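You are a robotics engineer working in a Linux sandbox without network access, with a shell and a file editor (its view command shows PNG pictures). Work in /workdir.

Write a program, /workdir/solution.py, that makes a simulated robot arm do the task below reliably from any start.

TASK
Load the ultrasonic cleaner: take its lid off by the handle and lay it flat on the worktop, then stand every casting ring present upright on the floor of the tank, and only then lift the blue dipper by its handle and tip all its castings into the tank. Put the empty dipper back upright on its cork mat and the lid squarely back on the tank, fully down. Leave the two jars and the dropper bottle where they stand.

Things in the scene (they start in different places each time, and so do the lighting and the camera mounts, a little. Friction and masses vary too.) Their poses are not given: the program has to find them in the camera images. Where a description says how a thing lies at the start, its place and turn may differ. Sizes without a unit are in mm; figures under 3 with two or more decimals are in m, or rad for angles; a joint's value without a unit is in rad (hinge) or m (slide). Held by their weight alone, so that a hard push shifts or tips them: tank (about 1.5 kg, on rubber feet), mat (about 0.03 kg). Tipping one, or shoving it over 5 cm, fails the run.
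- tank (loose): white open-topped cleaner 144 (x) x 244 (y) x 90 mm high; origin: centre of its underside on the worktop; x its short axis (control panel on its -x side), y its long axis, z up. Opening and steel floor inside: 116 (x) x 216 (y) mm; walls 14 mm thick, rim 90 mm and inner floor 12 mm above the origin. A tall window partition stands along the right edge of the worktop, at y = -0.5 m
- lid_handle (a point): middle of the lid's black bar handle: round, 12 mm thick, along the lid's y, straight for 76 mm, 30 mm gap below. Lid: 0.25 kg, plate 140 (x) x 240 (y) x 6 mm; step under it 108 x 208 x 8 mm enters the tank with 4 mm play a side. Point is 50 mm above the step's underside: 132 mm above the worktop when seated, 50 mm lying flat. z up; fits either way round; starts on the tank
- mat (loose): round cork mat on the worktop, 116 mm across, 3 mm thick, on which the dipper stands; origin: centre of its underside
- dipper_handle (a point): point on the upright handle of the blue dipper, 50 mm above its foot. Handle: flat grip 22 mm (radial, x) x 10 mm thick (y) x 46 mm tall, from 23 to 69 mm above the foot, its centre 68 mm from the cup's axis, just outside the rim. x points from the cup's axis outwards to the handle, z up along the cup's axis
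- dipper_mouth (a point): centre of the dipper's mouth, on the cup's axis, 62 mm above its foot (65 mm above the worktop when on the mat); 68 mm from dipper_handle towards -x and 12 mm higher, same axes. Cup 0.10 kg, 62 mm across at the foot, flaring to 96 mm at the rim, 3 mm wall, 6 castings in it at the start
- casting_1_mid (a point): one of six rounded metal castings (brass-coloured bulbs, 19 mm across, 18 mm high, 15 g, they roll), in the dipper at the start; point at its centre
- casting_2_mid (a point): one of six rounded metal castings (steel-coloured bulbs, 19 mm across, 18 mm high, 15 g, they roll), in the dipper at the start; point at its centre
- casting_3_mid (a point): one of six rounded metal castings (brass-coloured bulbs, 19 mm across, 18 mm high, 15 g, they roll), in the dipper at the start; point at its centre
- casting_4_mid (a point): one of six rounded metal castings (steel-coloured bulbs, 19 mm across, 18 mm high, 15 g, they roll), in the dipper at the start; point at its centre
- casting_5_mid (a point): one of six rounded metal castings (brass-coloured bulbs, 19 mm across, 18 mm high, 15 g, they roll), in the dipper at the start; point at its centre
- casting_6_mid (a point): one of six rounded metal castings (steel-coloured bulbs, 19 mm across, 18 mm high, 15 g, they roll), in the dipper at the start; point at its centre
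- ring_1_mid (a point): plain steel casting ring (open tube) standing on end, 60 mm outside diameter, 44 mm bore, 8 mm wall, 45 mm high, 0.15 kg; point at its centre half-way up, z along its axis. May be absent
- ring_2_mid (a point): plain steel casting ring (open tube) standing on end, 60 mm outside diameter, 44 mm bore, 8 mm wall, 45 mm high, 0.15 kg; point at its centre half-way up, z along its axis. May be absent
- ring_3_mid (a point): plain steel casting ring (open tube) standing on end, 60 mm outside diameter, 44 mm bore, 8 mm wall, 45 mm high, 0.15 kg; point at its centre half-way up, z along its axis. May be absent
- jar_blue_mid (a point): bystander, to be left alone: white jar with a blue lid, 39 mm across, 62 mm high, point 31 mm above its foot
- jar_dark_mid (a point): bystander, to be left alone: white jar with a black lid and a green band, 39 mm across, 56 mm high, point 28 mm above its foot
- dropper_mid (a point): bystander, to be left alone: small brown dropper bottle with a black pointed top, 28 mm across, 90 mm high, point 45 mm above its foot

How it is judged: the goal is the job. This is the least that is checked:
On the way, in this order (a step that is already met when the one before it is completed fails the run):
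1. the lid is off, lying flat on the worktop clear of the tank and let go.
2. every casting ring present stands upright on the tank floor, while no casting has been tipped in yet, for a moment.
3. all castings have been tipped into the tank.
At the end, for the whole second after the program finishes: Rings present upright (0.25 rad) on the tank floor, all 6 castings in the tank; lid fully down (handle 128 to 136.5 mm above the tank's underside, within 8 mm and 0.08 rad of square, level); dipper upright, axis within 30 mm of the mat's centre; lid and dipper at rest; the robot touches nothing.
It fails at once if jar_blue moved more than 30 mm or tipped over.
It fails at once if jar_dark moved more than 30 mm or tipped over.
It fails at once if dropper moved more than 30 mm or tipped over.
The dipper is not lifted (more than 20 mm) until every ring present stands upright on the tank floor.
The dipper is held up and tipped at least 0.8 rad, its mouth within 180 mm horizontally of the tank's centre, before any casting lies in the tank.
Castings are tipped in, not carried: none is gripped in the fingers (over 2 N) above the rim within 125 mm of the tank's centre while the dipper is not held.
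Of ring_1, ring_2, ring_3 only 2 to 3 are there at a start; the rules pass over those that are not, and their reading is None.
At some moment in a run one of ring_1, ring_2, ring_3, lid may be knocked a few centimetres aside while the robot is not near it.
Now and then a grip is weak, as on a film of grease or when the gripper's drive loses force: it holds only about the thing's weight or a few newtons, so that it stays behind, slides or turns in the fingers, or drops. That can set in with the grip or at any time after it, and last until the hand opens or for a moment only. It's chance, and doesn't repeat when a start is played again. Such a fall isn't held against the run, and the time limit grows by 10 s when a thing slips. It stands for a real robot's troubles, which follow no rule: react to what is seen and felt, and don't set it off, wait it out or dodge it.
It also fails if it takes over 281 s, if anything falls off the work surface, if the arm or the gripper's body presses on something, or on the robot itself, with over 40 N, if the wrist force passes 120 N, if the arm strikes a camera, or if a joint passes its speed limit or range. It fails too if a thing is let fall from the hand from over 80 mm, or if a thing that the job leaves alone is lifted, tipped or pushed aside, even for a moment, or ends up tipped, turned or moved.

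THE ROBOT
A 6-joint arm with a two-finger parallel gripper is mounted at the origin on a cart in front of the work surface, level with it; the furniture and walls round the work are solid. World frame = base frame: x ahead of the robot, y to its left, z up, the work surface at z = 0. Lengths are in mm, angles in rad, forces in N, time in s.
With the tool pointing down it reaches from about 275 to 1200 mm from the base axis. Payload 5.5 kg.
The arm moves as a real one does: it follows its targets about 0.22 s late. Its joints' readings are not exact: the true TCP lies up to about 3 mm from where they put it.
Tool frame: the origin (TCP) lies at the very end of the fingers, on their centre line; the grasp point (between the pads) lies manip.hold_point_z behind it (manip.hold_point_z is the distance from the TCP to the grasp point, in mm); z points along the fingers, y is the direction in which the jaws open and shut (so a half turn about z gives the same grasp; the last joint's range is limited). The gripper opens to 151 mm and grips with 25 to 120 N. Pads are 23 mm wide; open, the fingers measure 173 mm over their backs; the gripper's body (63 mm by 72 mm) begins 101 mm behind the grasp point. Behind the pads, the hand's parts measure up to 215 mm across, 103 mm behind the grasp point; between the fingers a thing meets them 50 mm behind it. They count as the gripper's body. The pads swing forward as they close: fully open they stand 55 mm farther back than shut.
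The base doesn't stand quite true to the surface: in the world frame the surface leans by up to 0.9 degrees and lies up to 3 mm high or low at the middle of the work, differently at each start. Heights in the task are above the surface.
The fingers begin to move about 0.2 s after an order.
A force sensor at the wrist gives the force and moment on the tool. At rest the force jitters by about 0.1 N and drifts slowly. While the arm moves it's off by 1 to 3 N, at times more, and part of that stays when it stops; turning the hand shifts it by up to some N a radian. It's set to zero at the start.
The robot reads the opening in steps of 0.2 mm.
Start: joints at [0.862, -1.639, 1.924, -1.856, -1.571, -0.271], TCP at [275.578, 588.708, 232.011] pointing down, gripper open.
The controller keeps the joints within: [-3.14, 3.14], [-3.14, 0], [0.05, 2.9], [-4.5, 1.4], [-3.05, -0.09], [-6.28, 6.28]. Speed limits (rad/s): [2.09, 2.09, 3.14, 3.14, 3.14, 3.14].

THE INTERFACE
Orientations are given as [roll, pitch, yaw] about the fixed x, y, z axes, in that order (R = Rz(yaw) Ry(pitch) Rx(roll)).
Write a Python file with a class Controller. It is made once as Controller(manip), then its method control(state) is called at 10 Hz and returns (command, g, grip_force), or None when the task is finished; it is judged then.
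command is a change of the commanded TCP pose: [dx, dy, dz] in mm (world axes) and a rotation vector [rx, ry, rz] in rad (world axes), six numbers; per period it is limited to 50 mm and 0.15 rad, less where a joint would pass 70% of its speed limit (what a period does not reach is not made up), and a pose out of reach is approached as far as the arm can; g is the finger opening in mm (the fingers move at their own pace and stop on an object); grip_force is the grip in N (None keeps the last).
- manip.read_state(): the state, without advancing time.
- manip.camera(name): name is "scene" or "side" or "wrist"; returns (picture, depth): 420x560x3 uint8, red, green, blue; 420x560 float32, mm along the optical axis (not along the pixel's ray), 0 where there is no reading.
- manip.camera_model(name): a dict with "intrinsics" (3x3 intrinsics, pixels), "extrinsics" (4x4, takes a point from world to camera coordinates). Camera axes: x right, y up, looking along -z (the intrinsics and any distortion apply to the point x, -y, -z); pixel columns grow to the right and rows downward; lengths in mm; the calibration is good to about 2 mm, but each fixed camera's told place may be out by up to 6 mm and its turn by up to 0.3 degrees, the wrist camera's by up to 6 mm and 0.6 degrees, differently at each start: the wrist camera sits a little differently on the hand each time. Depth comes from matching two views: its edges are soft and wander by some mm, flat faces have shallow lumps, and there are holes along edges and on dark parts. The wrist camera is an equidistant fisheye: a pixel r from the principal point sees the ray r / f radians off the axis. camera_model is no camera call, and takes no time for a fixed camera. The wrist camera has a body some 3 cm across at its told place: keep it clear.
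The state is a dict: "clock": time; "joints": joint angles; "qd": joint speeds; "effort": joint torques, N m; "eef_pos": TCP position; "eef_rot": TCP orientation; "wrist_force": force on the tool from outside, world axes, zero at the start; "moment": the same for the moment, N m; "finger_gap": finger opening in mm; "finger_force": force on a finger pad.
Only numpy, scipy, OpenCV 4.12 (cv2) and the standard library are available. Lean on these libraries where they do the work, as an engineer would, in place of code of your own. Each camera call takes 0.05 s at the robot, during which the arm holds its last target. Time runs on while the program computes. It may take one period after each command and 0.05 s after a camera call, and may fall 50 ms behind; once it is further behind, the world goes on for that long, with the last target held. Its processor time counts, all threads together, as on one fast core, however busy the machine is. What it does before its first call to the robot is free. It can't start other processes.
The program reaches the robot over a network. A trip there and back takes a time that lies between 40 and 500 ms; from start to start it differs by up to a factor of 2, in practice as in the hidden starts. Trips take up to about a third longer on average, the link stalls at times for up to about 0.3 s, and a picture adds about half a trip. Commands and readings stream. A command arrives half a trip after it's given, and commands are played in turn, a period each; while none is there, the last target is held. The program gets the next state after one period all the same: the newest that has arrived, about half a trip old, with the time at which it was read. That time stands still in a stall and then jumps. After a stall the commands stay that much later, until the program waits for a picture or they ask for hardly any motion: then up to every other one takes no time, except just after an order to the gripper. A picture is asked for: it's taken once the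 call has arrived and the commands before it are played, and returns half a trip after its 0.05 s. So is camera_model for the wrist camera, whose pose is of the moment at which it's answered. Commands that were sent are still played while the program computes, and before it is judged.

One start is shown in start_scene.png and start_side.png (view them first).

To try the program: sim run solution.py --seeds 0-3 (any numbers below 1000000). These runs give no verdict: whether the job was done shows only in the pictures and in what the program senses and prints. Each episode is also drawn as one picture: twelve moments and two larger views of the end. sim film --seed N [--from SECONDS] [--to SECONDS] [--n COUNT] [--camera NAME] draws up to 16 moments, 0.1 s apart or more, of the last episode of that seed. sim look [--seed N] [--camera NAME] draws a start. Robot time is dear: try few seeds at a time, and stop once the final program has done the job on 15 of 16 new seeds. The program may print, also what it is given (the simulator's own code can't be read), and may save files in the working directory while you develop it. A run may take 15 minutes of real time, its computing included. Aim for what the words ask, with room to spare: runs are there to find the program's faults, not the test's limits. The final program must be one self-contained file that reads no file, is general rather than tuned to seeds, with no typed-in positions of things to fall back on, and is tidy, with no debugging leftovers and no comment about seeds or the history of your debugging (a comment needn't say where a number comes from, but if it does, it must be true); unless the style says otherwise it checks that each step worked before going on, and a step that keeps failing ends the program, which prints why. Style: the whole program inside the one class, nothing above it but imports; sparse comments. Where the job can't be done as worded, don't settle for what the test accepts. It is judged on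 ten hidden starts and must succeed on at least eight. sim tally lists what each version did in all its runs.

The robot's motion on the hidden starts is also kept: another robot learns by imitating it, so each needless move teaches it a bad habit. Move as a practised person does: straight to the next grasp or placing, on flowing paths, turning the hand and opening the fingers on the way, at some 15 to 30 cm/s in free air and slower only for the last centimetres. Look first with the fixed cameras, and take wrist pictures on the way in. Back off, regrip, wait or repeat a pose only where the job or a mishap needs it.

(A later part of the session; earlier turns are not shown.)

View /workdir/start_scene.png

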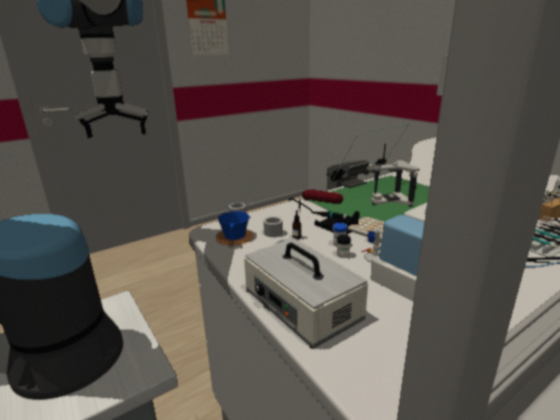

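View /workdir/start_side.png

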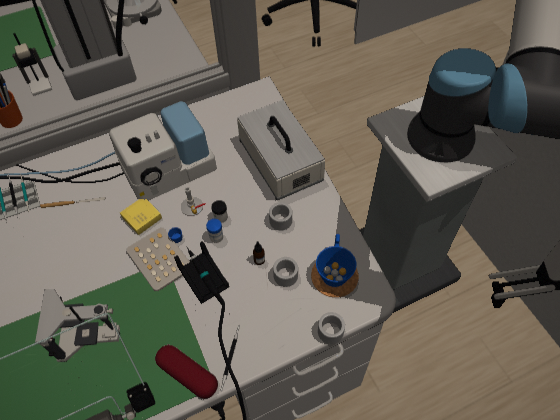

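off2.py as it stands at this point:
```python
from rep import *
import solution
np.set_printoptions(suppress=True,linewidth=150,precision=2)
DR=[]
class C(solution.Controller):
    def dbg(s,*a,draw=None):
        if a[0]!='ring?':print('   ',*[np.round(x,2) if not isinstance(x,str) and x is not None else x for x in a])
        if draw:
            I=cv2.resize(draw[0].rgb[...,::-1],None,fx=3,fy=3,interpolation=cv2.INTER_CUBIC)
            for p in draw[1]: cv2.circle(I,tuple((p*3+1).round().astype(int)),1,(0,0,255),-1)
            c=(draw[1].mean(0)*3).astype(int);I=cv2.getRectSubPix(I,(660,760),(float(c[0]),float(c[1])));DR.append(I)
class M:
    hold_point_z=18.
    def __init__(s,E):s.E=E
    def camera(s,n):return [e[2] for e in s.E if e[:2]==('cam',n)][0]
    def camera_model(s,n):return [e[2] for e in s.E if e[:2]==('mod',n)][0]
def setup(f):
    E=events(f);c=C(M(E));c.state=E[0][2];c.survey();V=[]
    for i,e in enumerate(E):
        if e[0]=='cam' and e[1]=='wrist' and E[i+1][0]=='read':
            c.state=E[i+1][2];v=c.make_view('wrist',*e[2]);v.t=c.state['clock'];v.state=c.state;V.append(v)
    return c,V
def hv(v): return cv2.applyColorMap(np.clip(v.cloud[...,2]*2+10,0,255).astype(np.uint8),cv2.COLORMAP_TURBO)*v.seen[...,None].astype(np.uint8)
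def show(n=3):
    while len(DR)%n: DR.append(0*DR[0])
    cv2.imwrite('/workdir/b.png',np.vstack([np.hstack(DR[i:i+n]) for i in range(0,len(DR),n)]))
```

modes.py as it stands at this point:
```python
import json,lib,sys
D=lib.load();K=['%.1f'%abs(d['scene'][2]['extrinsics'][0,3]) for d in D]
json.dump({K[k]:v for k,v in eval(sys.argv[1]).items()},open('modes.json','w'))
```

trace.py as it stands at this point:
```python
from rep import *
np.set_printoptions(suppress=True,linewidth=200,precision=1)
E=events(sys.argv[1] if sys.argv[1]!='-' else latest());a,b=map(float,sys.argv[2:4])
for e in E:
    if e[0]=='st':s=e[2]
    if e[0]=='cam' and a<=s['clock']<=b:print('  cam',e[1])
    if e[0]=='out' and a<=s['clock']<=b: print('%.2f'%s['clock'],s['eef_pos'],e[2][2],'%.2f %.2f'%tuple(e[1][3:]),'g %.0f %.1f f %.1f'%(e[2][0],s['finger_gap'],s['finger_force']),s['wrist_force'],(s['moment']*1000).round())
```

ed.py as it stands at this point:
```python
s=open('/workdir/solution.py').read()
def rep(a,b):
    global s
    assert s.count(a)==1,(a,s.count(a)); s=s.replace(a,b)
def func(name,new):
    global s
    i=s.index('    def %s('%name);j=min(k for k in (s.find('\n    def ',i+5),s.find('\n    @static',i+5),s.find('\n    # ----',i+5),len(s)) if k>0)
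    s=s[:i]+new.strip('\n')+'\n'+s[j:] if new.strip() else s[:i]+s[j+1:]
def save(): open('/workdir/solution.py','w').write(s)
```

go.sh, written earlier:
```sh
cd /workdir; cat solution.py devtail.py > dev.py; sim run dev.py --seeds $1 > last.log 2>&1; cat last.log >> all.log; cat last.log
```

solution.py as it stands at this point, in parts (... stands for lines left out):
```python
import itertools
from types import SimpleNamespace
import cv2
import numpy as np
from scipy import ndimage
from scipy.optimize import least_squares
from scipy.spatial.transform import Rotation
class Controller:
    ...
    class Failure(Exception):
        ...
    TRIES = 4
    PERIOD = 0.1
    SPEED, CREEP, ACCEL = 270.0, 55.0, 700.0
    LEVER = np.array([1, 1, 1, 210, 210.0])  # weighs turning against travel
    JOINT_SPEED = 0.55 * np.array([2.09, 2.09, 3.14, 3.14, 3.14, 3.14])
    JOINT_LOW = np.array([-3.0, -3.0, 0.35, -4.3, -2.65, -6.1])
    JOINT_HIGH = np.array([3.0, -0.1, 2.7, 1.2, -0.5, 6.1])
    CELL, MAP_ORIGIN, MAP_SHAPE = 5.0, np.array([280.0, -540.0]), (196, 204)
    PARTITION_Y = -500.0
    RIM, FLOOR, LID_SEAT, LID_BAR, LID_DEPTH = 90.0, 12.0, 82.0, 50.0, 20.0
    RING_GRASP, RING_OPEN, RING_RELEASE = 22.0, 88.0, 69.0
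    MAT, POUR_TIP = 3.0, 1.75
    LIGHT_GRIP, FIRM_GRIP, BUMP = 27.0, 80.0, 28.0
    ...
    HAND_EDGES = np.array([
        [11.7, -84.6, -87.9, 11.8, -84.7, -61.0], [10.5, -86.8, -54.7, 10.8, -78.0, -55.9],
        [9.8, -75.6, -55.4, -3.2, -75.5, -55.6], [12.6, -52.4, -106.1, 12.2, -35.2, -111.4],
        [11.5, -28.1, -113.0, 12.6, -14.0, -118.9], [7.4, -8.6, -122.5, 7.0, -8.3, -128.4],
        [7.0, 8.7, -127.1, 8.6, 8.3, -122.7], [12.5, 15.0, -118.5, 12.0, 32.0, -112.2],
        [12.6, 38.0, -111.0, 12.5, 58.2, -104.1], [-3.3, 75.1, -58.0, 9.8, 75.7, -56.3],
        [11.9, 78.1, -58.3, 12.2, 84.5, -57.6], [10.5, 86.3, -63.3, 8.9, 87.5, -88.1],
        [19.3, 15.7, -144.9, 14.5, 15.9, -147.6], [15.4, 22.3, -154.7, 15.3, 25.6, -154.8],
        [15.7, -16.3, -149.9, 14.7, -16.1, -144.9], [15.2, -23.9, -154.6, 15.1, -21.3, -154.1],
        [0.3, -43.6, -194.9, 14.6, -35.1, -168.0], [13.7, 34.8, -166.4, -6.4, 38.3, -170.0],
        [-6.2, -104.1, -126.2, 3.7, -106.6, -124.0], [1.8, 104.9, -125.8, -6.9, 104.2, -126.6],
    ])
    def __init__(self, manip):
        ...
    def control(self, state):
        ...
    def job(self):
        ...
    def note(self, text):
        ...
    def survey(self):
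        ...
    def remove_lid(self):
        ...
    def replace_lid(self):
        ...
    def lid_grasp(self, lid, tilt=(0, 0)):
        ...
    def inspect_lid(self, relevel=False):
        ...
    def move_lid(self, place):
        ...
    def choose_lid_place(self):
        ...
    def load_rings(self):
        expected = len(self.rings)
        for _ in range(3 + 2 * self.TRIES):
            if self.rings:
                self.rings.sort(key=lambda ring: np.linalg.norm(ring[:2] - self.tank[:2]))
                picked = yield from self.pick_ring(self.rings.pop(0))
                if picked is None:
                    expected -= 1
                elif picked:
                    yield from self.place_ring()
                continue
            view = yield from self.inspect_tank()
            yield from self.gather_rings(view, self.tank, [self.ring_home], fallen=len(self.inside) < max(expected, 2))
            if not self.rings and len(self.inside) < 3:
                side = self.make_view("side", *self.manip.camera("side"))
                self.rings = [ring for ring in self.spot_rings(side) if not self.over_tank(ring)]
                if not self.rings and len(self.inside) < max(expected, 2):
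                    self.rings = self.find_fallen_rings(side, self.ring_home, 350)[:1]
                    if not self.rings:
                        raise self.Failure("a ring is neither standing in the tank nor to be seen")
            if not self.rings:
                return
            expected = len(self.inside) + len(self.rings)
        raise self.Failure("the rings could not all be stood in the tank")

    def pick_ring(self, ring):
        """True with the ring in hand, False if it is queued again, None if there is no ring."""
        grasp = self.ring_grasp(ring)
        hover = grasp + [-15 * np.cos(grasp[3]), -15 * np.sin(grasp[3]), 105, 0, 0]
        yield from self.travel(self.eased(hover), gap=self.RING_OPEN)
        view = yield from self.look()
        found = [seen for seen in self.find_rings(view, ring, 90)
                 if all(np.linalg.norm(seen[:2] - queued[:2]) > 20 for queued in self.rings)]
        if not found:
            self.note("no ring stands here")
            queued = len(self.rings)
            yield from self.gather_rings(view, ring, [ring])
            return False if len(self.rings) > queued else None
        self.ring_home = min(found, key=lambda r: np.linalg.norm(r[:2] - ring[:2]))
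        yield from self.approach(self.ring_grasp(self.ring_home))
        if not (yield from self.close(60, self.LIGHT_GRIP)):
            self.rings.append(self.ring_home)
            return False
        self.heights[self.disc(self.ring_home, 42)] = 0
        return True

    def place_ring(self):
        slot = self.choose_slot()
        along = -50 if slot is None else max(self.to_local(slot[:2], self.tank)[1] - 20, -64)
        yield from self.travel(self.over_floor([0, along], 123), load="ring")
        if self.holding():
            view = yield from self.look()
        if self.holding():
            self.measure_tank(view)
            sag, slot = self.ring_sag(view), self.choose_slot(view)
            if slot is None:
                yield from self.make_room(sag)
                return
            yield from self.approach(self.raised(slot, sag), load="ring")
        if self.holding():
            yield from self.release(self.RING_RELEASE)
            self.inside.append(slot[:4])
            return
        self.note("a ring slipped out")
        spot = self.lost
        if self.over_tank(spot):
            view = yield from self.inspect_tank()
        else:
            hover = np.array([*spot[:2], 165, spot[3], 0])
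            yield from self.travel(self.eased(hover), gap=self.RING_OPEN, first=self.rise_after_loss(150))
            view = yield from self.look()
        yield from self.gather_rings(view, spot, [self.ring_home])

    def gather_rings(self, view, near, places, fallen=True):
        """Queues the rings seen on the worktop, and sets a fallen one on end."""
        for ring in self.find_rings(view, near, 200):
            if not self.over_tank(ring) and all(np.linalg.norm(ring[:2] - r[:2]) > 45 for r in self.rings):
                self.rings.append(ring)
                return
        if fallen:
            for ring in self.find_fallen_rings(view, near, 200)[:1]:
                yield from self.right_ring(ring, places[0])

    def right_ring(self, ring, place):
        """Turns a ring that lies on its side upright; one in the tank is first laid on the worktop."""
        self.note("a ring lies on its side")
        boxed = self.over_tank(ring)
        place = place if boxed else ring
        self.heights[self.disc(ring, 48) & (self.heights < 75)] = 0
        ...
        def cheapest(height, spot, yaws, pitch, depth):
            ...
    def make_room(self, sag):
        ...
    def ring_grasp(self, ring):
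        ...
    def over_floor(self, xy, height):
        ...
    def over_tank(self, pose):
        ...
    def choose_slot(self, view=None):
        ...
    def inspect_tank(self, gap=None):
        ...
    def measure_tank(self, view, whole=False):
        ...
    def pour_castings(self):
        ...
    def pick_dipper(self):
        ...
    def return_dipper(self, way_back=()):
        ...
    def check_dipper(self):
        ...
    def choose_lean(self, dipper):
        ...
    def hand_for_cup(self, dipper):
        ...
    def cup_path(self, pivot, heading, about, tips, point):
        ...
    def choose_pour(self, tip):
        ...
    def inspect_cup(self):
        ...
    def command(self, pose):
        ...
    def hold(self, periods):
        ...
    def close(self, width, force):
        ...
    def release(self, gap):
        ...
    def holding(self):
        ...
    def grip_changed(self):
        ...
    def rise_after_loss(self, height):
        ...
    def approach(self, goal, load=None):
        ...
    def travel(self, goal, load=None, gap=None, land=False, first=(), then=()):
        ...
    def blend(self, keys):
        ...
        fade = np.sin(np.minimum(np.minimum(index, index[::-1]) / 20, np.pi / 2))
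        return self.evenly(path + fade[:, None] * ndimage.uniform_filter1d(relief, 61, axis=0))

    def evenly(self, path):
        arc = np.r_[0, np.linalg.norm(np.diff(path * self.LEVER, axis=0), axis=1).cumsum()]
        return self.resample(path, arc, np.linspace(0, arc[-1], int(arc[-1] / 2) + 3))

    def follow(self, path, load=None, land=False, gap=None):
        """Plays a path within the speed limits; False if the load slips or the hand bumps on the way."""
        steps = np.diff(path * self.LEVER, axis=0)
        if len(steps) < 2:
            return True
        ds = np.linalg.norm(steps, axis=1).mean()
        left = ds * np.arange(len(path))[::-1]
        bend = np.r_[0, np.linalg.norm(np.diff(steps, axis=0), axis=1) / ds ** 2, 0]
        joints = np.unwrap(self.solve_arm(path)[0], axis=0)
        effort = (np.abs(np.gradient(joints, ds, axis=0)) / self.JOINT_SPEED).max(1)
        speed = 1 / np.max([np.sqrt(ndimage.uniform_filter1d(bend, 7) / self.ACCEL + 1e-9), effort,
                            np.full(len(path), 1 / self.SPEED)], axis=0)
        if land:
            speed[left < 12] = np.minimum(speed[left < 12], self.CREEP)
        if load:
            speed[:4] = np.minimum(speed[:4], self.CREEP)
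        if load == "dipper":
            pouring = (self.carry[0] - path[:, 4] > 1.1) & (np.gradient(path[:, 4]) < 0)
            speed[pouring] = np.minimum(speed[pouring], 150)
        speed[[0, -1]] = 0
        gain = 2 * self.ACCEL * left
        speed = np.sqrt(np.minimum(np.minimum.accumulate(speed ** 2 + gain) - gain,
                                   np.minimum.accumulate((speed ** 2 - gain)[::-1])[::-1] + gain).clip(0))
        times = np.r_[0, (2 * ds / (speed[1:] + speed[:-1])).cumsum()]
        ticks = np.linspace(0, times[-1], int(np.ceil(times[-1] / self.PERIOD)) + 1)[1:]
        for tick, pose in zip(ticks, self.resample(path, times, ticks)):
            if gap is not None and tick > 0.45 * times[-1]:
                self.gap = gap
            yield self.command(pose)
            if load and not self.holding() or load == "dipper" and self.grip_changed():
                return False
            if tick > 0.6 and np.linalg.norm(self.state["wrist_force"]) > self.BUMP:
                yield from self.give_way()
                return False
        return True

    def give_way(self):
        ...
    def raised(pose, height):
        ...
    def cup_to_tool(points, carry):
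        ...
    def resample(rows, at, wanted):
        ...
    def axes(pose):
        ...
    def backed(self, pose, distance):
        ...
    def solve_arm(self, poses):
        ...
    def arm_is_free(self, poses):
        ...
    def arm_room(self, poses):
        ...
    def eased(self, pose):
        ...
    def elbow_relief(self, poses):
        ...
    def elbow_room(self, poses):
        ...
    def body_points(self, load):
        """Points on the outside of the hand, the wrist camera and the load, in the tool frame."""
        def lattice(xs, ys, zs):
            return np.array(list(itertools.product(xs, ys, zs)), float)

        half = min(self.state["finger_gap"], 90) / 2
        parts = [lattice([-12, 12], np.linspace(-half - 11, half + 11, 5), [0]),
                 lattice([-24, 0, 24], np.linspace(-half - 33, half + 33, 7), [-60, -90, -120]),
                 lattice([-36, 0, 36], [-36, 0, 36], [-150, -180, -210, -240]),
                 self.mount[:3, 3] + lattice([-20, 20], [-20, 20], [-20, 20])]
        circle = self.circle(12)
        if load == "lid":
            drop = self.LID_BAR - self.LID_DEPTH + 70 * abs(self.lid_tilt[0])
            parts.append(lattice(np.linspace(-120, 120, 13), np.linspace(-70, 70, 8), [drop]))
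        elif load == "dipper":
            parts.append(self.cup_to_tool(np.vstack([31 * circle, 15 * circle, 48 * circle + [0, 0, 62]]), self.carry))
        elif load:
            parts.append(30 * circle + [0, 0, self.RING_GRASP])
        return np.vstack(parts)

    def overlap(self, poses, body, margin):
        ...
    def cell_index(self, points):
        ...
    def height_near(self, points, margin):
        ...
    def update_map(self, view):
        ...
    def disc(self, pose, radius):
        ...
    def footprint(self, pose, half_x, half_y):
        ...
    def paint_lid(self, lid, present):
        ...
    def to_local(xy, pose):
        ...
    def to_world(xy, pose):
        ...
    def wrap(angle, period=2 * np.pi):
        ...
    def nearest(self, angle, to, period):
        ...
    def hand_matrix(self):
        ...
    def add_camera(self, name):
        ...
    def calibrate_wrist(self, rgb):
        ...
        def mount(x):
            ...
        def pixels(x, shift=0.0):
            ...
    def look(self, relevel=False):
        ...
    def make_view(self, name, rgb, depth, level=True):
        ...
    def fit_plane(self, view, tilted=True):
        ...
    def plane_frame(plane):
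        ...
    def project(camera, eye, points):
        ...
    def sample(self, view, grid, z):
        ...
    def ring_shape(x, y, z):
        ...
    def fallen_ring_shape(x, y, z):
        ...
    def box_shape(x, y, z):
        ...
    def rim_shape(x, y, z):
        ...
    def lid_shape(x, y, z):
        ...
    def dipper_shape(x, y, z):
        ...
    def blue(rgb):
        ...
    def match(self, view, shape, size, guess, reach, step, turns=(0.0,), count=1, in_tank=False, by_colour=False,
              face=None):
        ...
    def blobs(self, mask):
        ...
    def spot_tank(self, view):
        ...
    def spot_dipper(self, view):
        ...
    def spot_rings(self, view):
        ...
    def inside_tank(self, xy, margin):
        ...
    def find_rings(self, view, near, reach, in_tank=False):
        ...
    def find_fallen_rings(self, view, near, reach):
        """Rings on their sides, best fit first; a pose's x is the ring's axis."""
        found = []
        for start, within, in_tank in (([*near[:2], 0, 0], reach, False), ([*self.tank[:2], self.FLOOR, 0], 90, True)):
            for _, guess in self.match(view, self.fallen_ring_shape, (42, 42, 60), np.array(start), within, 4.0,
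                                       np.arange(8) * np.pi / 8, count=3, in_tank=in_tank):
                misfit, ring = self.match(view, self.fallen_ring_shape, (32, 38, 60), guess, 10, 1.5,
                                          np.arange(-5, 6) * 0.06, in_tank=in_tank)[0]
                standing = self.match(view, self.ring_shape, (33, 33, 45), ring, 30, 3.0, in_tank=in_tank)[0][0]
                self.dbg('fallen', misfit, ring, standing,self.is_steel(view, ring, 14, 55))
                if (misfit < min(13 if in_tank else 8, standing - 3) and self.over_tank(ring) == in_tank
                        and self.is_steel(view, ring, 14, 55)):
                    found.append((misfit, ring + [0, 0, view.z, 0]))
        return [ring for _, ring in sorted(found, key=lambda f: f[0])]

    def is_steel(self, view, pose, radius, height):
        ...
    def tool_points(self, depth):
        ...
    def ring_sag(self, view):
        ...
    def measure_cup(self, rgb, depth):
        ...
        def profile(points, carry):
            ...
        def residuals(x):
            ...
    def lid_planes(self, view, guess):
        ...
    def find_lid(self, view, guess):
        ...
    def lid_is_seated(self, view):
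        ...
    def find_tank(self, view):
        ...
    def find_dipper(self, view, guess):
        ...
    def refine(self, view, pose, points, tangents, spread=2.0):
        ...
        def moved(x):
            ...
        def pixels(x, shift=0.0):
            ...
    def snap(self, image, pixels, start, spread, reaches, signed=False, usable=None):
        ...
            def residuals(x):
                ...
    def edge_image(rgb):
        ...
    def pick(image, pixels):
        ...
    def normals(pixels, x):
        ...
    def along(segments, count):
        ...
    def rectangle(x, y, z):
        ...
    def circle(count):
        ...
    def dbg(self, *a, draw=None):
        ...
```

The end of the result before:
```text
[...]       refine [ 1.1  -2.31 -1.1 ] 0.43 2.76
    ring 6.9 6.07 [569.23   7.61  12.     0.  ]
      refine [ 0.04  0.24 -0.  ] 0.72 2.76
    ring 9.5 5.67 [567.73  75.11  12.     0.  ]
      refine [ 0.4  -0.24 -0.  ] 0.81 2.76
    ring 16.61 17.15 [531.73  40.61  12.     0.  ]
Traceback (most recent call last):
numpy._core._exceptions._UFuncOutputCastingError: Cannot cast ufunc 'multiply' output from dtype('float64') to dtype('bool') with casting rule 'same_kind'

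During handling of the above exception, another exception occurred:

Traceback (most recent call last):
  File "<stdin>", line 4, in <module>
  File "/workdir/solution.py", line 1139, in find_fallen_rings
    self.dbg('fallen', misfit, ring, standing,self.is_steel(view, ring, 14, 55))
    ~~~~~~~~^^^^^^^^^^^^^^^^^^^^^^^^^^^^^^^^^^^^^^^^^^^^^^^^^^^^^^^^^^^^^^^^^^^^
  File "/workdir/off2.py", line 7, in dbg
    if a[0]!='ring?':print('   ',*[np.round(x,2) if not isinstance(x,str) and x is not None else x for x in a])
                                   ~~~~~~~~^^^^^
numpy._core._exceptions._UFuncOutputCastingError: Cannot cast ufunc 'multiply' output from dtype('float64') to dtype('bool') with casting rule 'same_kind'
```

```bash
cd /workdir && export OMP_NUM_THREADS=1 OPENBLAS_NUM_THREADS=1; sed -i 's/standing,self.is_steel(view, ring, 14, 55))/standing,int(self.is_steel(view, ring, 14, 55)))/' solution.py
cat > t5.py <<'E'
from off2 import *
c,V=setup('d/run_401225_23286.pkl');v=V[-1];c.tank=np.array([568.13,5.42,0,.02]);c.state=v.state
c.measure_tank(v,True)
print(c.find_fallen_rings(v,c.tank,200))
s=c.make_view('side',*[e[2] for e in events('d/run_401225_23286.pkl') if e[:2]==('cam','side')][-1]);print(c.find_fallen_rings(s,c.tank,350))
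c,V=setup('d/run_407920_23286.pkl');v=[v for v in V if abs(v.t-22.6)<.2][0];c.state=v.state
print(c.find_fallen_rings(v,np.array([547,43,0,0]),200))
for f,t in (('d/run_407920_23286.pkl',(36,45,48.3)),('d/run_401225_23286.pkl',(34.8,)),('d/run_412923_23286.pkl',(28.4,31.7))):
  c,V=setup(f)
  for v in V:
    if min(abs(v.t-np.array(t)))<.2: c.state=v.state;c.measure_tank(v,True)
E
python3 t5.py | grep -v refine
```

```text
    tank 8.7 [562.79   6.24   0.     0.02]
    dipper 11.42 [394.72 304.74   3.     3.77]
    tank 2.8 [568.13   5.42  66.     0.03]
    ring 6.9 6.07 [569.23   7.61  12.     0.  ]
    ring 9.5 5.67 [567.73  75.11  12.     0.  ]
    ring 16.61 17.15 [531.73  40.61  12.     0.  ]
    fallen 22.23 [ 424.73 -166.39    0.      1.39] 27.3 1
    fallen 19.74 [ 494.23 -149.89    0.      2.66] 18.08 0
    fallen 9.3 [685.23 126.61   0.     0.3 ] 22.72 0
    fallen 4.25 [578.73 -66.39  12.     1.57] 22.84 1
    fallen 28.8 [554.23  92.61  12.     2.12] 7.92 0
    fallen 28.69 [569.23  40.61  12.     1.57] 9.69 1
[array([578.73, -66.39,  14.76,   1.57])]
    fallen 11.44 [366.23 248.11   0.     3.05] 12.44 0
    fallen 13.93 [917.73 286.11   0.     0.45] 14.92 0
    fallen 13.57 [681.23  32.61   0.     2.93] 20.85 0
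    fallen 8.01 [570.73 -76.89  12.     1.69] 15.6 1
    fallen 18.37 [561.23  -4.89  12.     1.09] 8.33 1
    fallen 18.61 [559.73  54.11  12.     1.39] 8.5 1
[array([570.73, -76.89,  12.  ,   1.69])]
    tank 7.7 [ 520.88 -170.66    0.     -0.13]
    dipper 5.82 [535.02 310.26   3.     3.35]
    fallen 15.39 [659.   -40.5    0.     0.69] 22.87 0
    fallen 31.18 [431.5  224.     0.     0.45] 22.15 0
    fallen 5.39 [607.5   91.     0.     0.91] 21.89 1
    fallen 99.0 [ 423.88 -267.66   12.     -0.3 ] 99.0 1
    fallen 99.0 [ 423.88 -267.66   12.     -0.3 ] 99.0 1
    fallen 99.0 [ 423.88 -267.66   12.     -0.3 ] 99.0 1
[array([607.5 ,  91.  ,   1.89,   0.91])]
    tank 7.7 [ 520.88 -170.66    0.     -0.13]
    dipper 5.82 [535.02 310.26   3.     3.35]
    tank 3.04 [ 512.88 -181.16   66.     -0.1 ]
    tank 2.97 [ 514.84 -177.84   66.     -0.11]
    ring 8.76 4.48 [ 522.31 -108.82   12.      0.  ]
    tank 2.65 [ 514.81 -179.32   66.     -0.11]
    ring 9.94 5.65 [ 509.87 -244.09   12.      0.  ]
    ring 10.09 5.67 [ 521.87 -109.09   12.      0.  ]
    tank 8.7 [562.79   6.24   0.     0.02]
    dipper 11.42 [394.72 304.74   3.     3.77]
    tank 2.69 [568.29   7.24  66.     0.03]
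    ring 5.48 5.31 [569.43   7.53  12.     0.  ]
    ring 9.12 4.84 [567.93  73.53  12.     0.  ]
    tank 7.44 [ 466.04 -109.24    0.      0.06]
    dipper 6.97 [439.87 296.63   3.     3.14]
    tank 3.18 [ 466.04 -127.74   66.      0.06]
    ring 7.05 6.64 [462.35 -39.26  12.     0.  ]
    tank 2.52 [ 463.85 -107.76   66.      0.06]
    ring 9.14 5.65 [461.59 -37.3   12.     0.  ]
    ring 9.21 5.69 [ 469.09 -173.8    12.      0.  ]
```

```bash
cd /workdir && export OMP_NUM_THREADS=1 OPENBLAS_NUM_THREADS=1; sed -i 's/min(13 if in_tank else 8, standing - 3)/min(10 if in_tank else 8, standing - 3)/' solution.py
cat >> devtail.py <<'E'
    def over_floor(s,xy,h):
        if ['clip'] in s.modes() and h==123 and xy[1]==-64: xy=[0,-92]; s.mode.remove(['clip'])
        return super().over_floor(xy,h)
E
python3 modes.py "{22:[['clip']], 13:[['drop',10,1,100,1,10,0]]}"; sh go.sh 13,14,22
```

```text
seed 13: ran (63.28 s, 2.88 s of it while the program computed)
  peaks (forces smoothed over 0.04 s; joint_speed as a share of its limit): {'wrist_N': 14.09, 'joint_speed': 0.49}
  printed:
      0.0 tank 6.91 [478.05 -65.75   0.    -0.07]
      0.0 dipper 10.01 [520.78 284.77   3.     3.14]
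    LOG /workdir/d/run_409492_23515.pkl
    INJECT [['drop', 10, 1, 100, 1, 10, 0]]
      4.9 lid 3.91 [ 6.    6.    0.   -0.07] [0. 0. 1.] [478.05 -65.75  82.  ]
      12.9 ring 6.44 4.76 [658.91 162.51   0.     0.  ]
      12.9 ring 11.0 5.44 [667.91 254.01   0.     0.  ]
      17.2 tank 2.57 [481.9  -61.71  66.    -0.07]
      17.2 ring 16.47 20.55 [ 445.9  -123.21   12.      0.  ]
      17.2 sag 0.28
      21.5 ring 6.25 4.87 [666.91 254.01   0.     0.  ]
      26.3 tank 2.32 [483.4  -62.71  66.    -0.06]
      26.3 ring 8.9 5.51 [489.4   11.79  12.     0.  ]
      26.3 sag 0.33
      29.6 tank 2.41 [483.4  -61.71  66.    -0.06]
      29.6 ring 7.83 4.93 [ 480.12 -128.36   12.      0.  ]
      29.6 ring 8.0 5.71 [489.12  12.64  12.     0.  ]
      29.6 ring 14.83 15.86 [ 507.12 -267.86    0.      0.  ]
      29.6 ring 15.79 18.24 [ 465.12 -251.36    0.      0.  ]
      29.6 ring 15.83 16.9 [498.12 -59.36   0.     0.  ]
      29.6 ring 16.16 23.24 [ 420.12 -249.86    0.      0.  ]
      33.2 dipper 5.56 [529.78 289.27   3.     3.06]
      35.9 cup [  0.43 -61.35  33.55] [  0.41 -61.83  33.49] 1 0.69 575
      INJECT drop at [437.69 194.8  127.36  -0.08   0.09]
      37.1 WEAK gap 10.0 f 0.5 [443.   200.23 123.36] [ 0.29  1.08 -0.36]
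      37.7 cup [  0.57 -61.2   37.1 ] [  0.57 -61.2   37.1 ] 1 0.74 536
    37.7 s: the dipper shifted in the fingers
      38.5 WEAK gap 9.2 f 18.2 [399.85  59.14 196.63] [ 0.24  0.27 -0.81]
      39.0 cup [  0.68 -60.53  38.43] [  0.68 -60.53  38.43] 1 0.7 504
    39.0 s: the dipper shifted in the fingers
      42.2 cup [  0.65 -61.43  39.08] [  0.68 -60.53  38.43] 1 0.62 0
      51.1 lid 3.6 [ 0.    0.    0.   -0.08] [0. 0. 1.] [ 482.5 -322.5    0. ]
      53.6 WEAK gap 0.0 f 0.0 [ 483.54 -323.95   64.46] [-0.   -0.13 -0.92]
    53.6 s: the lid slipped out
      53.7 WEAK gap 0.0 f 0.0 [ 483.94 -324.16   84.57] [-0.04 -0.39  0.54]
      53.8 WEAK gap 0.0 f 0.0 [ 484.32 -322.98  104.79] [ 0.13 -0.36  0.87]
      53.9 WEAK gap 0.0 f 0.0 [ 484.49 -321.23  118.97] [0.74 0.34 0.38]
      54.9 lid 11.71 [ 56.  -88.    0.    0.2] [0. 0. 1.] [ 482.98 -323.38   82.  ]
      54.9 lid 3.41 [  0.   -26.     0.    -0.08] [-0.  0.  1.] [ 484.4  -294.91   -0.12]
    54.9 s: the lid is not seated
      61.3 lid 3.71 [ 0.    0.    0.   -0.06] [0. 0. 1.] [483.12 -60.86  82.  ]
      61.3 seated [ 0.17 -0.34 81.7   0.01] [95.57 96.89 97.8 ]
      61.3 dipper 9.51 [524.63 284.87   3.     3.14]
    Done at 61.3 s
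seed 14: ran (75.66 s, 2.79 s of it while the program computed)
  peaks (forces smoothed over 0.04 s; joint_speed as a share of its limit): {'wrist_N': 15.29, 'joint_speed': 0.42}
  printed:
      0.0 tank 8.12 [ 508.78 -183.08    0.      0.09]
      0.0 dipper 9.94 [409.32 233.68   3.     3.14]
    LOG /workdir/d/run_409058_23515.pkl
      5.5 lid 3.93 [ 0.   12.    0.    0.05] [0. 0. 1.] [ 508.78 -183.08   82.  ]
      15.9 ring 6.85 5.04 [584.55 153.3    0.     0.  ]
      15.9 ring 8.71 4.8 [527.55 223.8    0.     0.  ]
      20.9 tank 2.57 [ 507.26 -172.19   66.      0.08]
      20.9 sag 0.57
      25.2 ring 4.65 4.95 [526.05 225.8    0.     0.  ]
      30.2 tank 3.12 [ 508.76 -172.19   66.      0.08]
      30.2 ring 9.1 5.66 [ 504.26 -100.19   12.      0.  ]
      30.2 sag 0.37
      35.6 ring 5.49 5.46 [585.05 382.8    0.     0.  ]
      35.6 ring 16.2 20.44 [595.55 427.8    0.     0.  ]
      40.9 tank 2.56 [ 508.76 -173.69   66.      0.08]
      40.9 ring 5.88 5.34 [ 508.76 -164.69   12.      0.  ]
      40.9 ring 9.48 5.6 [ 504.26 -100.19   12.      0.  ]
      40.9 sag 0.92
      44.1 tank 2.65 [ 508.76 -170.69   66.      0.08]
      44.1 ring 7.38 6.28 [ 509.91 -164.41   12.      0.  ]
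      44.1 ring 8.34 4.88 [ 514.41 -240.91   12.      0.  ]
      44.1 ring 8.8 5.8 [505.41 -99.91  12.     0.  ]
      44.1 ring 16.01 15.04 [ 508.41 -165.91    0.      0.  ]
      47.9 dipper 5.56 [412.32 244.18   3.     3.14]
      50.7 cup [ -0.02 -69.1   31.96] [ -0.03 -69.54  32.01] 1 0.5 727
      55.8 cup [ -0.06 -70.15  32.11] [ -0.03 -69.54  32.01] 1 0.49 0
      65.8 lid 3.45 [-32.    32.     0.     1.12] [0. 0. 1.] [1082.5 -142.5    0. ]
      73.7 lid 3.79 [0.   2.   0.   0.08] [0. 0. 1.] [ 508.41 -170.41   82.  ]
      73.7 seated [ 0.25  0.78 81.84 -0.  ] [95.08 96.42 97.34]
      73.7 dipper 9.15 [413.34 233.17   3.     3.14]
    Done at 73.7 s
seed 22: stopped at 44.13 s: the force at the wrist passed 120 N (44.13 s, 2.85 s of it while the program computed)
  peaks (forces smoothed over 0.04 s; joint_speed as a share of its limit): {'wrist_N': 122.44, 'joint_speed': 0.25}
  printed:
      0.0 tank 8.7 [562.79   6.24   0.     0.02]
      0.0 dipper 11.42 [394.72 304.74   3.     3.77]
    LOG /workdir/d/run_401225_23514.pkl
    INJECT [['clip']]
      5.0 lid 4.14 [ 6.   -2.    0.    0.04] [0. 0. 1.] [562.79   6.24  82.  ]
      7.5 WEAK gap 10.8 f 10.8 [568.07  -1.84 128.17] [ 0.11  0.   -1.32]
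      7.6 WEAK gap 0.0 f 0.0 [567.16  -8.55 139.03] [-0.19  0.91  0.15]
    7.6 s: the lid slipped out
      7.7 WEAK gap 0.0 f 0.0 [564.03 -18.23 144.72] [0.56 1.49 0.68]
      7.8 WEAK gap 0.0 f 0.0 [561.   -29.53 148.18] [0.01 1.3  0.65]
      7.9 WEAK gap 0.0 f 0.0 [554.73 -52.73 151.36] [ 0.65 -0.12  0.45]
      8.0 WEAK gap -0.0 f 0.0 [548.6  -74.09 153.14] [-0.08 -1.77  0.86]
      9.3 lid 3.74 [ 2. 14.  0.  0.] [0. 0. 1.] [566.26  -8.07  82.  ]
      17.3 ring 7.0 6.28 [643.25 186.49   0.     0.  ]
      17.3 ring 11.49 4.86 [544.25 222.49   0.     0.  ]
      21.2 tank 2.7 [566.92   3.78  66.     0.02]
      21.2 sag 1.23
      25.0 ring 6.45 5.09 [542.75 221.99   0.     0.  ]
      29.0 tank 3.05 [568.42   2.28  66.     0.02]
      29.0 ring 8.12 6.14 [568.42  74.28  12.     0.  ]
      29.0 sag 0.82
      33.6 ring 6.18 4.93 [562.75 376.99   0.     0.  ]
      38.4 tank 2.64 [568.42   6.28  66.     0.02]
      38.4 ring 5.31 5.17 [569.54   6.62  12.     0.  ]
      38.4 ring 8.87 5.28 [568.04  72.62  12.     0.  ]
      38.4 sag 1.32
      41.8 tank 2.75 [568.04   5.12  66.     0.03]
      41.8 ring 5.97 5.93 [569.07   6.48  12.     0.  ]
      41.8 ring 8.46 5.5 [567.57  73.98  12.     0.  ]
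      41.8 ring 14.8 17.96 [ 515.07 -197.52    0.      0.  ]
      41.8 ring 15.52 14.96 [569.07   6.48   0.     0.  ]
      41.8 fallen 19.54 [ 423.07 -164.52    0.      1.39] 27.84 1
      41.8 fallen 9.96 [685.07 126.98   0.     0.24] 21.51 0
      41.8 fallen 34.47 [374.57 -36.02   0.     0.  ] 27.24 0
      41.8 fallen 4.73 [580.07 -59.52  12.     1.57] 22.86 1
      41.8 fallen 28.43 [569.07  39.48  12.     1.57] 8.51 1
      41.8 fallen 27.61 [562.57  92.98  12.     1.84] 5.87 0
    41.8 s: a ring lies on its side
seed 13 drawn, picture: /workdir/pics/film_54_13.png
seed 14 drawn, picture: /workdir/pics/film_54_14.png
seed 22 drawn, picture: /workdir/pics/film_54_22.png
3 run
```

```bash
cd /workdir && export OMP_NUM_THREADS=1 OPENBLAS_NUM_THREADS=1; python3 trace.py d/run_401225_23514.pkl 41.7 45; sim film --seed 22 --from 43.5 --to 44.2 --n 4 --camera wrist
```

View /workdir/pics/film_54_13.png

View /workdir/pics/film_54_14.png

```text
42.70 [572.2 -78.9 164.3] [574.2 -74.5 154.8] 1.59 0.00 g 69 68.9 f 0.0 [ 0.1 -0.  -0.1] [  6. -53.  -7.]
42.80 [572.3 -78.8 164.3] [576.1 -70.4 140.7] 1.58 0.00 g 69 68.9 f 0.0 [-0.1  0.1  0.2] [-13. -26.  18.]
42.90 [572.6 -78.3 163.6] [578.3 -65.3 120.4] 1.58 0.00 g 69 68.9 f 0.0 [-0.1 -0.3  0.6] [-27.   8.   0.]
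42.99 [573.3 -77.  160.8] [579.9 -61.6  95.3] 1.57 0.00 g 72 68.9 f 0.0 [-0.  -0.   0.6] [-19.   9.  12.]
43.09 [574.6 -74.7 154.1] [580.3 -60.3  72.5] 1.57 0.00 g 72 68.9 f 0.0 [-0.1  0.2  0.9] [-12.  11.   9.]
43.20 [576.4 -71.  140.8] [580.4 -59.8  55.9] 1.57 0.00 g 72 68.9 f 0.0 [-0.   0.8  1.3] [10.  3. -1.]
43.28 [578.  -68.  126.9] [580.4 -59.7  45.6] 1.57 0.00 g 72 68.9 f 0.0 [-0.8  0.2  0.4] [ 23. -42.  16.]
43.40 [579.7 -64.3 103.8] [580.3 -59.7  40. ] 1.57 0.00 g 72 72.0 f 0.0 [-0.4 -0.1  0.8] [ 40. -50.   5.]
43.49 [580.3 -62.3  85.3] [580.3 -59.6  34.9] 1.57 0.00 g 72 72.0 f 0.0 [1.2 0.3 0.1] [ 48. -49.   0.]
43.59 [580.4 -61.   67.9] [580.3 -59.6  31.8] 1.57 0.00 g 72 72.0 f 0.0 [ 0.2  0.  -0.6] [ 31. -36.  -1.]
43.68 [580.4 -60.3  55.9] [580.3 -59.6  31.8] 1.57 0.00 g 0 72.0 f 0.0 [ 0.4 -0.5 -0.2] [ 25. -39.  -4.]
43.80 [580.8 -60.1  45.8] [580.3 -59.6  31.8] 1.57 0.00 g 0 72.0 f 25.8 [-25.2   6.9  63. ] [2693. 5802.  383.]
43.90 [583.7 -60.9  42.5] [580.3 -59.6  31.8] 1.57 0.00 g 0 72.0 f 34.9 [-27.2  12.3  91.2] [4595. 4719.  658.]
43.98 [586.1 -61.1  41.5] [580.3 -59.6  31.8] 1.57 0.00 g 0 72.0 f 47.5 [-30.4  20.4 112.7] [7435. 5987. 1170.]
picture: /workdir/pics/part_8_22.png
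```

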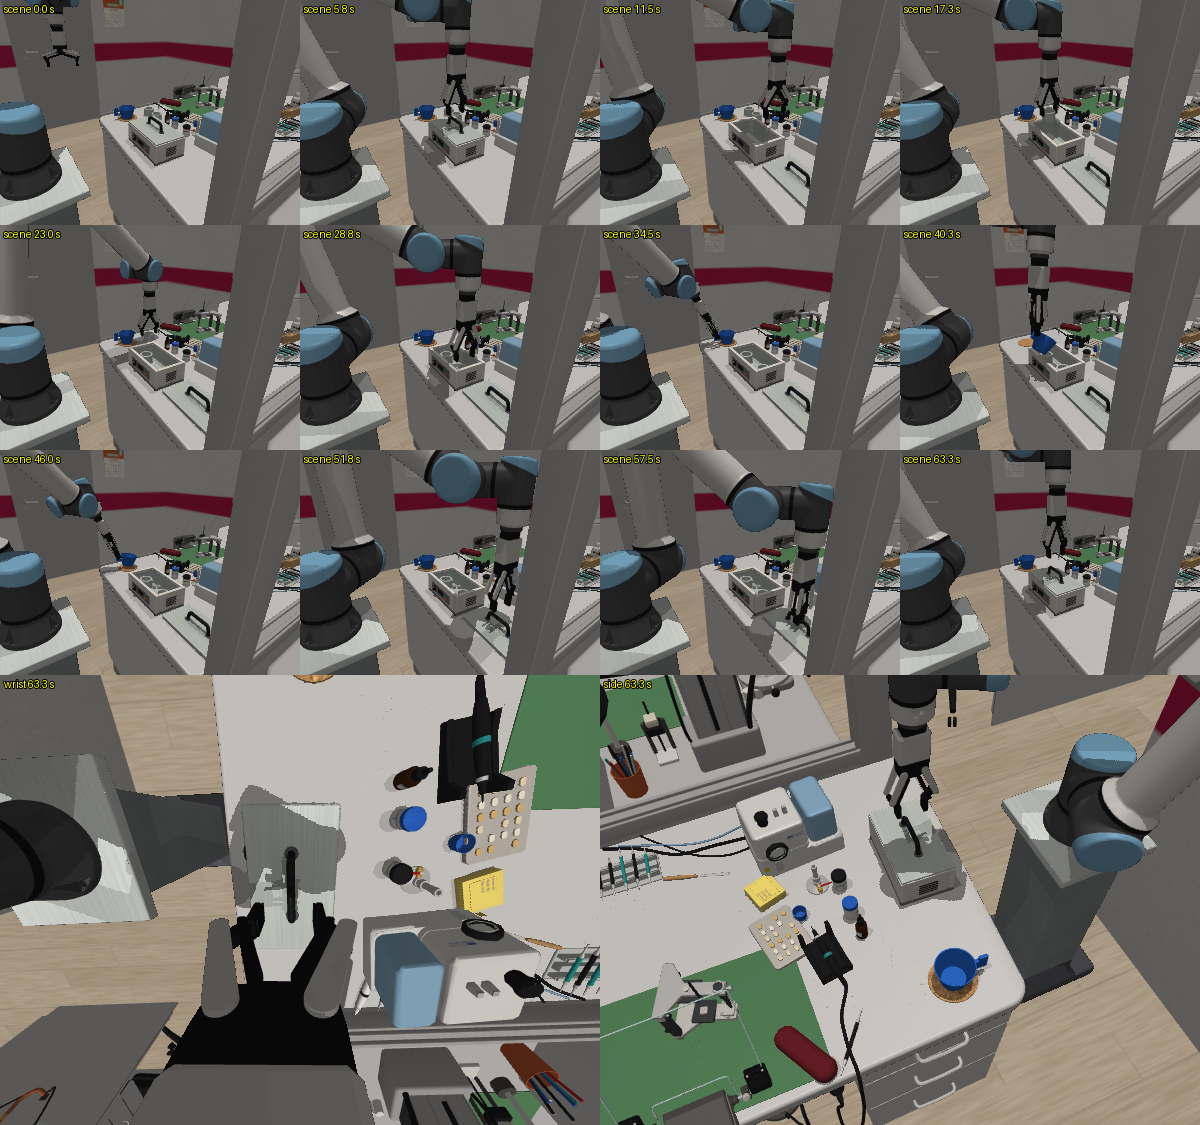

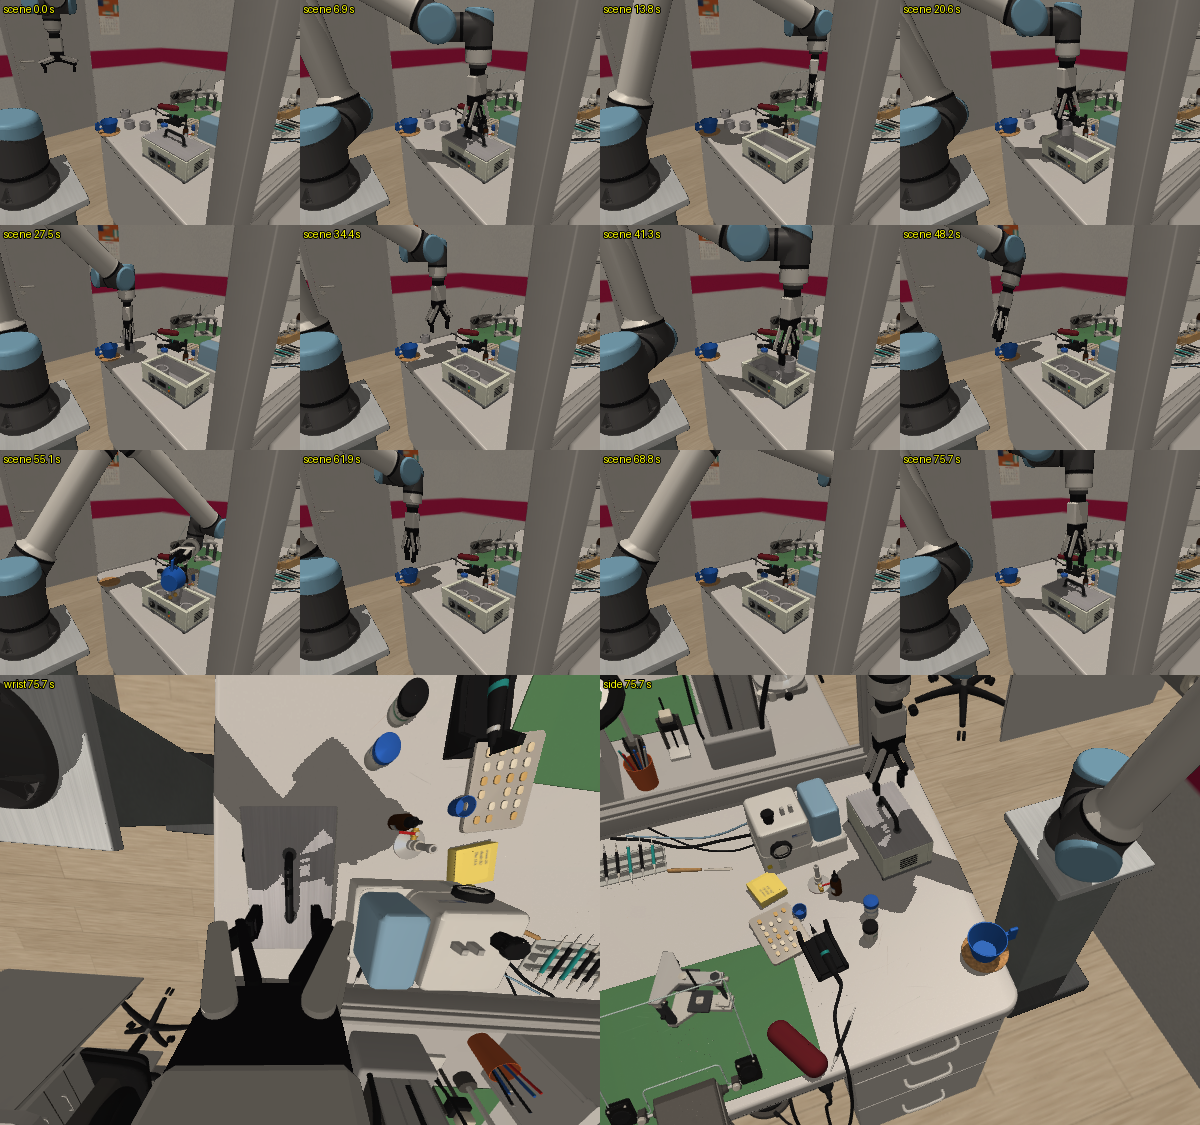

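```bash
cd /workdir && export OMP_NUM_THREADS=1 OPENBLAS_NUM_THREADS=1; python3 - <<'E'
from ed import *
func('gather_rings','''
    def gather_rings(self, view, near, fallen=True):
        """Queues a ring seen standing on the worktop, or else deals with one that lies on its side."""
        for ring in self.find_rings(view, near, 200):
            if not self.over_tank(ring) and all(np.linalg.norm(ring[:2] - r[:2]) > 45 for r in self.rings):
                self.rings.append(ring)
                return
        for ring in self.find_fallen_rings(view, near, 200)[:1] if fallen else []:
            self.note("a ring lies on its side")
            yield from self.lift_ring_out(ring) if self.over_tank(ring) else self.right_ring(ring)
''')
func('right_ring','''
    def right_ring(self, ring):
        """Sets a ring on end by taking it with the hand leaning one way and leaning the hand the other."""
        self.heights[self.disc(ring, 48) & (self.heights < 75)] = 0
        grasp = self.freest(ring[:3] + [0, 0, 30], ring[3] + np.array([0, np.pi]), np.pi / 4)
        yield from self.travel(grasp, gap=self.RING_OPEN, land=True)
        if (yield from self.close(60, 60)):
            goal = self.freest(ring[:3] + [0, 0, 24.5], np.arange(12) * np.pi / 6, -np.pi / 4)
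            yield from self.travel(goal, load="fallen ring", land=True)
            yield from self.release(80)
        self.rings.append(ring)

    def freest(self, point, yaws, pitch):
        """The leaning hand with its pads at a point, turned to keep clear of the things round it."""
        poses = np.array([[*point, self.nearest(yaw, self.pose[3], 2 * np.pi), pitch] for yaw in yaws])
        poses = self.backed(poses, -14)
        costs = np.abs(poses[:, 3] - self.pose[3]) + np.maximum(self.overlap(poses, self.body_points(None), 5) + 5, 0)
        for pose in poses[np.argsort(costs)]:
            if self.arm_is_free(pose[None]):
                return pose
        raise self.Failure("a fallen ring is out of reach")

    def lift_ring_out(self, ring):
        """Lays a ring that fell over in the tank on the worktop, gripped by its ends or else across."""
        for width, turn, height, backs in ((45, np.pi / 2, 42, 39), (60, 0, 22, 57)):
            grasp = np.array([*ring[:2], ring[2] + height, self.nearest(ring[3] + turn, self.pose[3], np.pi), 0])
            fingers = self.to_world(list(itertools.product([-12, 12], [-backs, backs])), grasp)
            crowded = any(np.linalg.norm(fingers - other[:2], axis=1).min() < 28 for other in self.inside)
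            if self.inside_tank(fingers, 0).all() and (height > 40 or not crowded):
                break
        else:
            raise self.Failure("the fingers do not fit round the ring that lies in the tank")
        yield from self.travel(self.raised(grasp, 70), gap=width + 10)
        yield from self.follow(self.blend([self.pose, grasp]), land=True, top_speed=self.CREEP)
        if (yield from self.close(width, 60)):
            goal = np.array([*self.ring_home[:2], self.ring_home[2] + height + 1, grasp[3], 0])
            yield from self.travel(goal, load="fallen ring", land=True)
            yield from self.release(width + 20)
        self.rings.append(self.ring_home)
''')
rep('self.gather_rings(view, self.tank, [self.ring_home], fallen','self.gather_rings(view, self.tank, fallen')
rep('self.gather_rings(view, ring, [ring])','self.gather_rings(view, ring)')
rep('self.gather_rings(view, spot, [self.ring_home])','self.gather_rings(view, spot)')
rep('def follow(self, path, load=None, land=False, gap=None):','def follow(self, path, load=None, land=False, gap=None, top_speed=SPEED):')
rep('np.full(len(path), 1 / self.SPEED)','np.full(len(path), 1 / top_speed)')
rep('''        elif load:
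            parts.append(30 * circle + [0, 0, self.RING_GRASP])''','''        elif load:
            parts.append(30 * circle + [0, 0, self.RING_GRASP * (1 if load == "ring" else 2)])''')
save()
E
python3 modes.py "{22:[['clip']]}"; sh go.sh 22
```

```text
seed 22: ran (89.83 s, 3.89 s of it while the program computed)
  peaks (forces smoothed over 0.04 s; joint_speed as a share of its limit): {'wrist_N': 28.26, 'joint_speed': 0.54}
  printed:
      0.0 tank 8.7 [562.79   6.24   0.     0.02]
      0.0 dipper 11.42 [394.72 304.74   3.     3.77]
    LOG /workdir/d/run_401225_23692.pkl
    INJECT [['clip']]
      5.0 lid 3.96 [ 6.   -2.    0.    0.02] [0. 0. 1.] [562.79   6.24  82.  ]
      13.2 ring 6.16 5.37 [643.25 187.99   0.     0.  ]
      13.2 ring 11.36 5.24 [544.25 223.99   0.     0.  ]
      17.0 tank 2.63 [566.9    3.72  66.     0.02]
      17.0 ring 16.92 20.86 [535.4  -62.28  12.     0.  ]
      17.0 sag 1.27
      20.9 ring 6.3 4.83 [542.75 221.99   0.     0.  ]
      24.8 tank 3.19 [568.4    2.22  66.     0.02]
      24.8 ring 7.8 5.8 [568.4   74.22  12.     0.  ]
      24.8 sag 0.68
      29.3 ring 6.71 5.05 [562.75 376.99   0.     0.  ]
      34.1 tank 2.66 [568.4    6.22  66.     0.02]
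      34.1 ring 5.54 5.68 [569.24   6.17  12.     0.  ]
      34.1 ring 8.62 5.6 [567.74  73.67  12.     0.  ]
      34.1 sag 1.16
      37.5 tank 2.78 [569.24   6.17  66.     0.03]
      37.5 ring 5.99 6.2 [569.23   6.97  12.     0.  ]
      37.5 ring 8.4 5.8 [567.73  74.47  12.     0.  ]
      37.5 ring 16.88 16.97 [533.23  39.97  12.     0.  ]
      37.5 ring 14.94 17.99 [ 515.23 -203.03    0.      0.  ]
      37.5 ring 15.84 15.36 [569.23   6.97   0.     0.  ]
      37.5 fallen 23.09 [ 423.23 -162.53    0.      1.39] 27.72 1
      37.5 fallen 10.2 [685.23 127.47   0.     0.24] 23.15 0
      37.5 fallen 35.36 [382.73  62.97   0.     0.  ] 26.9 0
      37.5 fallen 4.09 [578.73 -59.03  12.     1.57] 22.45 1
      37.5 fallen 28.46 [554.23  93.47  12.     2.12] 7.52 0
      37.5 fallen 28.53 [569.23  36.97  12.     1.57] 8.13 1
    37.5 s: a ring lies on its side
    47.2 s: no ring stands here
      47.2 ring 16.57 15.46 [380.84 326.24   0.     0.  ]
      47.2 fallen 27.9 [369.34 207.74   0.     0.3 ] 26.48 1
      47.2 fallen 5.46 [560.84 377.24   0.     1.57] 25.5 1
      47.2 fallen 16.84 [619.34 280.24   0.     0.97] 28.37 0
      47.2 fallen 13.76 [565.23   6.97  12.     1.63] 5.11 0
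      47.2 fallen 17.37 [559.73  42.97  12.     3.05] 6.92 1
      47.2 fallen 23.01 [609.23 -17.53  12.     2.26] 21.04 0
    47.2 s: a ring lies on its side
      54.8 ring 6.79 5.48 [559.34 380.24   0.     0.  ]
      59.4 tank 2.69 [569.23   2.47  66.     0.03]
      59.4 ring 5.51 5.8 [569.23   6.97  12.     0.  ]
      59.4 ring 8.05 5.62 [569.23  74.47  12.     0.  ]
      59.4 sag 1.01
      62.6 tank 2.6 [569.23   5.47  66.     0.02]
      62.6 ring 7.45 6.31 [569.45   8.19  12.     0.  ]
      62.6 ring 7.98 5.28 [572.45 -65.31  12.     0.  ]
      62.6 ring 8.78 5.22 [567.95  74.19  12.     0.  ]
      62.6 ring 15.14 18.37 [ 524.45 -195.81    0.      0.  ]
      62.6 ring 15.8 15.33 [569.45   6.69   0.     0.  ]
      65.8 dipper 4.24 [399.22 307.74   3.     3.87]
      68.6 cup [  0.01 -68.04  32.24] [  0.01 -68.82  32.  ] 1 0.58 681
      73.5 cup [ -0.02 -69.09  32.3 ] [  0.01 -68.82  32.  ] 1 0.5 0
      81.8 lid 3.88 [0. 2. 0. 0.] [0. 0. 1.] [ 487.5 -282.5    0. ]
      87.9 lid 3.97 [0. 2. 0. 0.] [0. 0. 1.] [569.45   3.69  82.  ]
      87.9 seated [ 0.13  0.38 81.57 -0.  ] [95.2  96.63 97.61]
      87.9 dipper 11.74 [394.74 306.82   3.     3.98]
    Done at 87.9 s
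seed 22 drawn, picture: /workdir/pics/film_55_22.png
1 run
```

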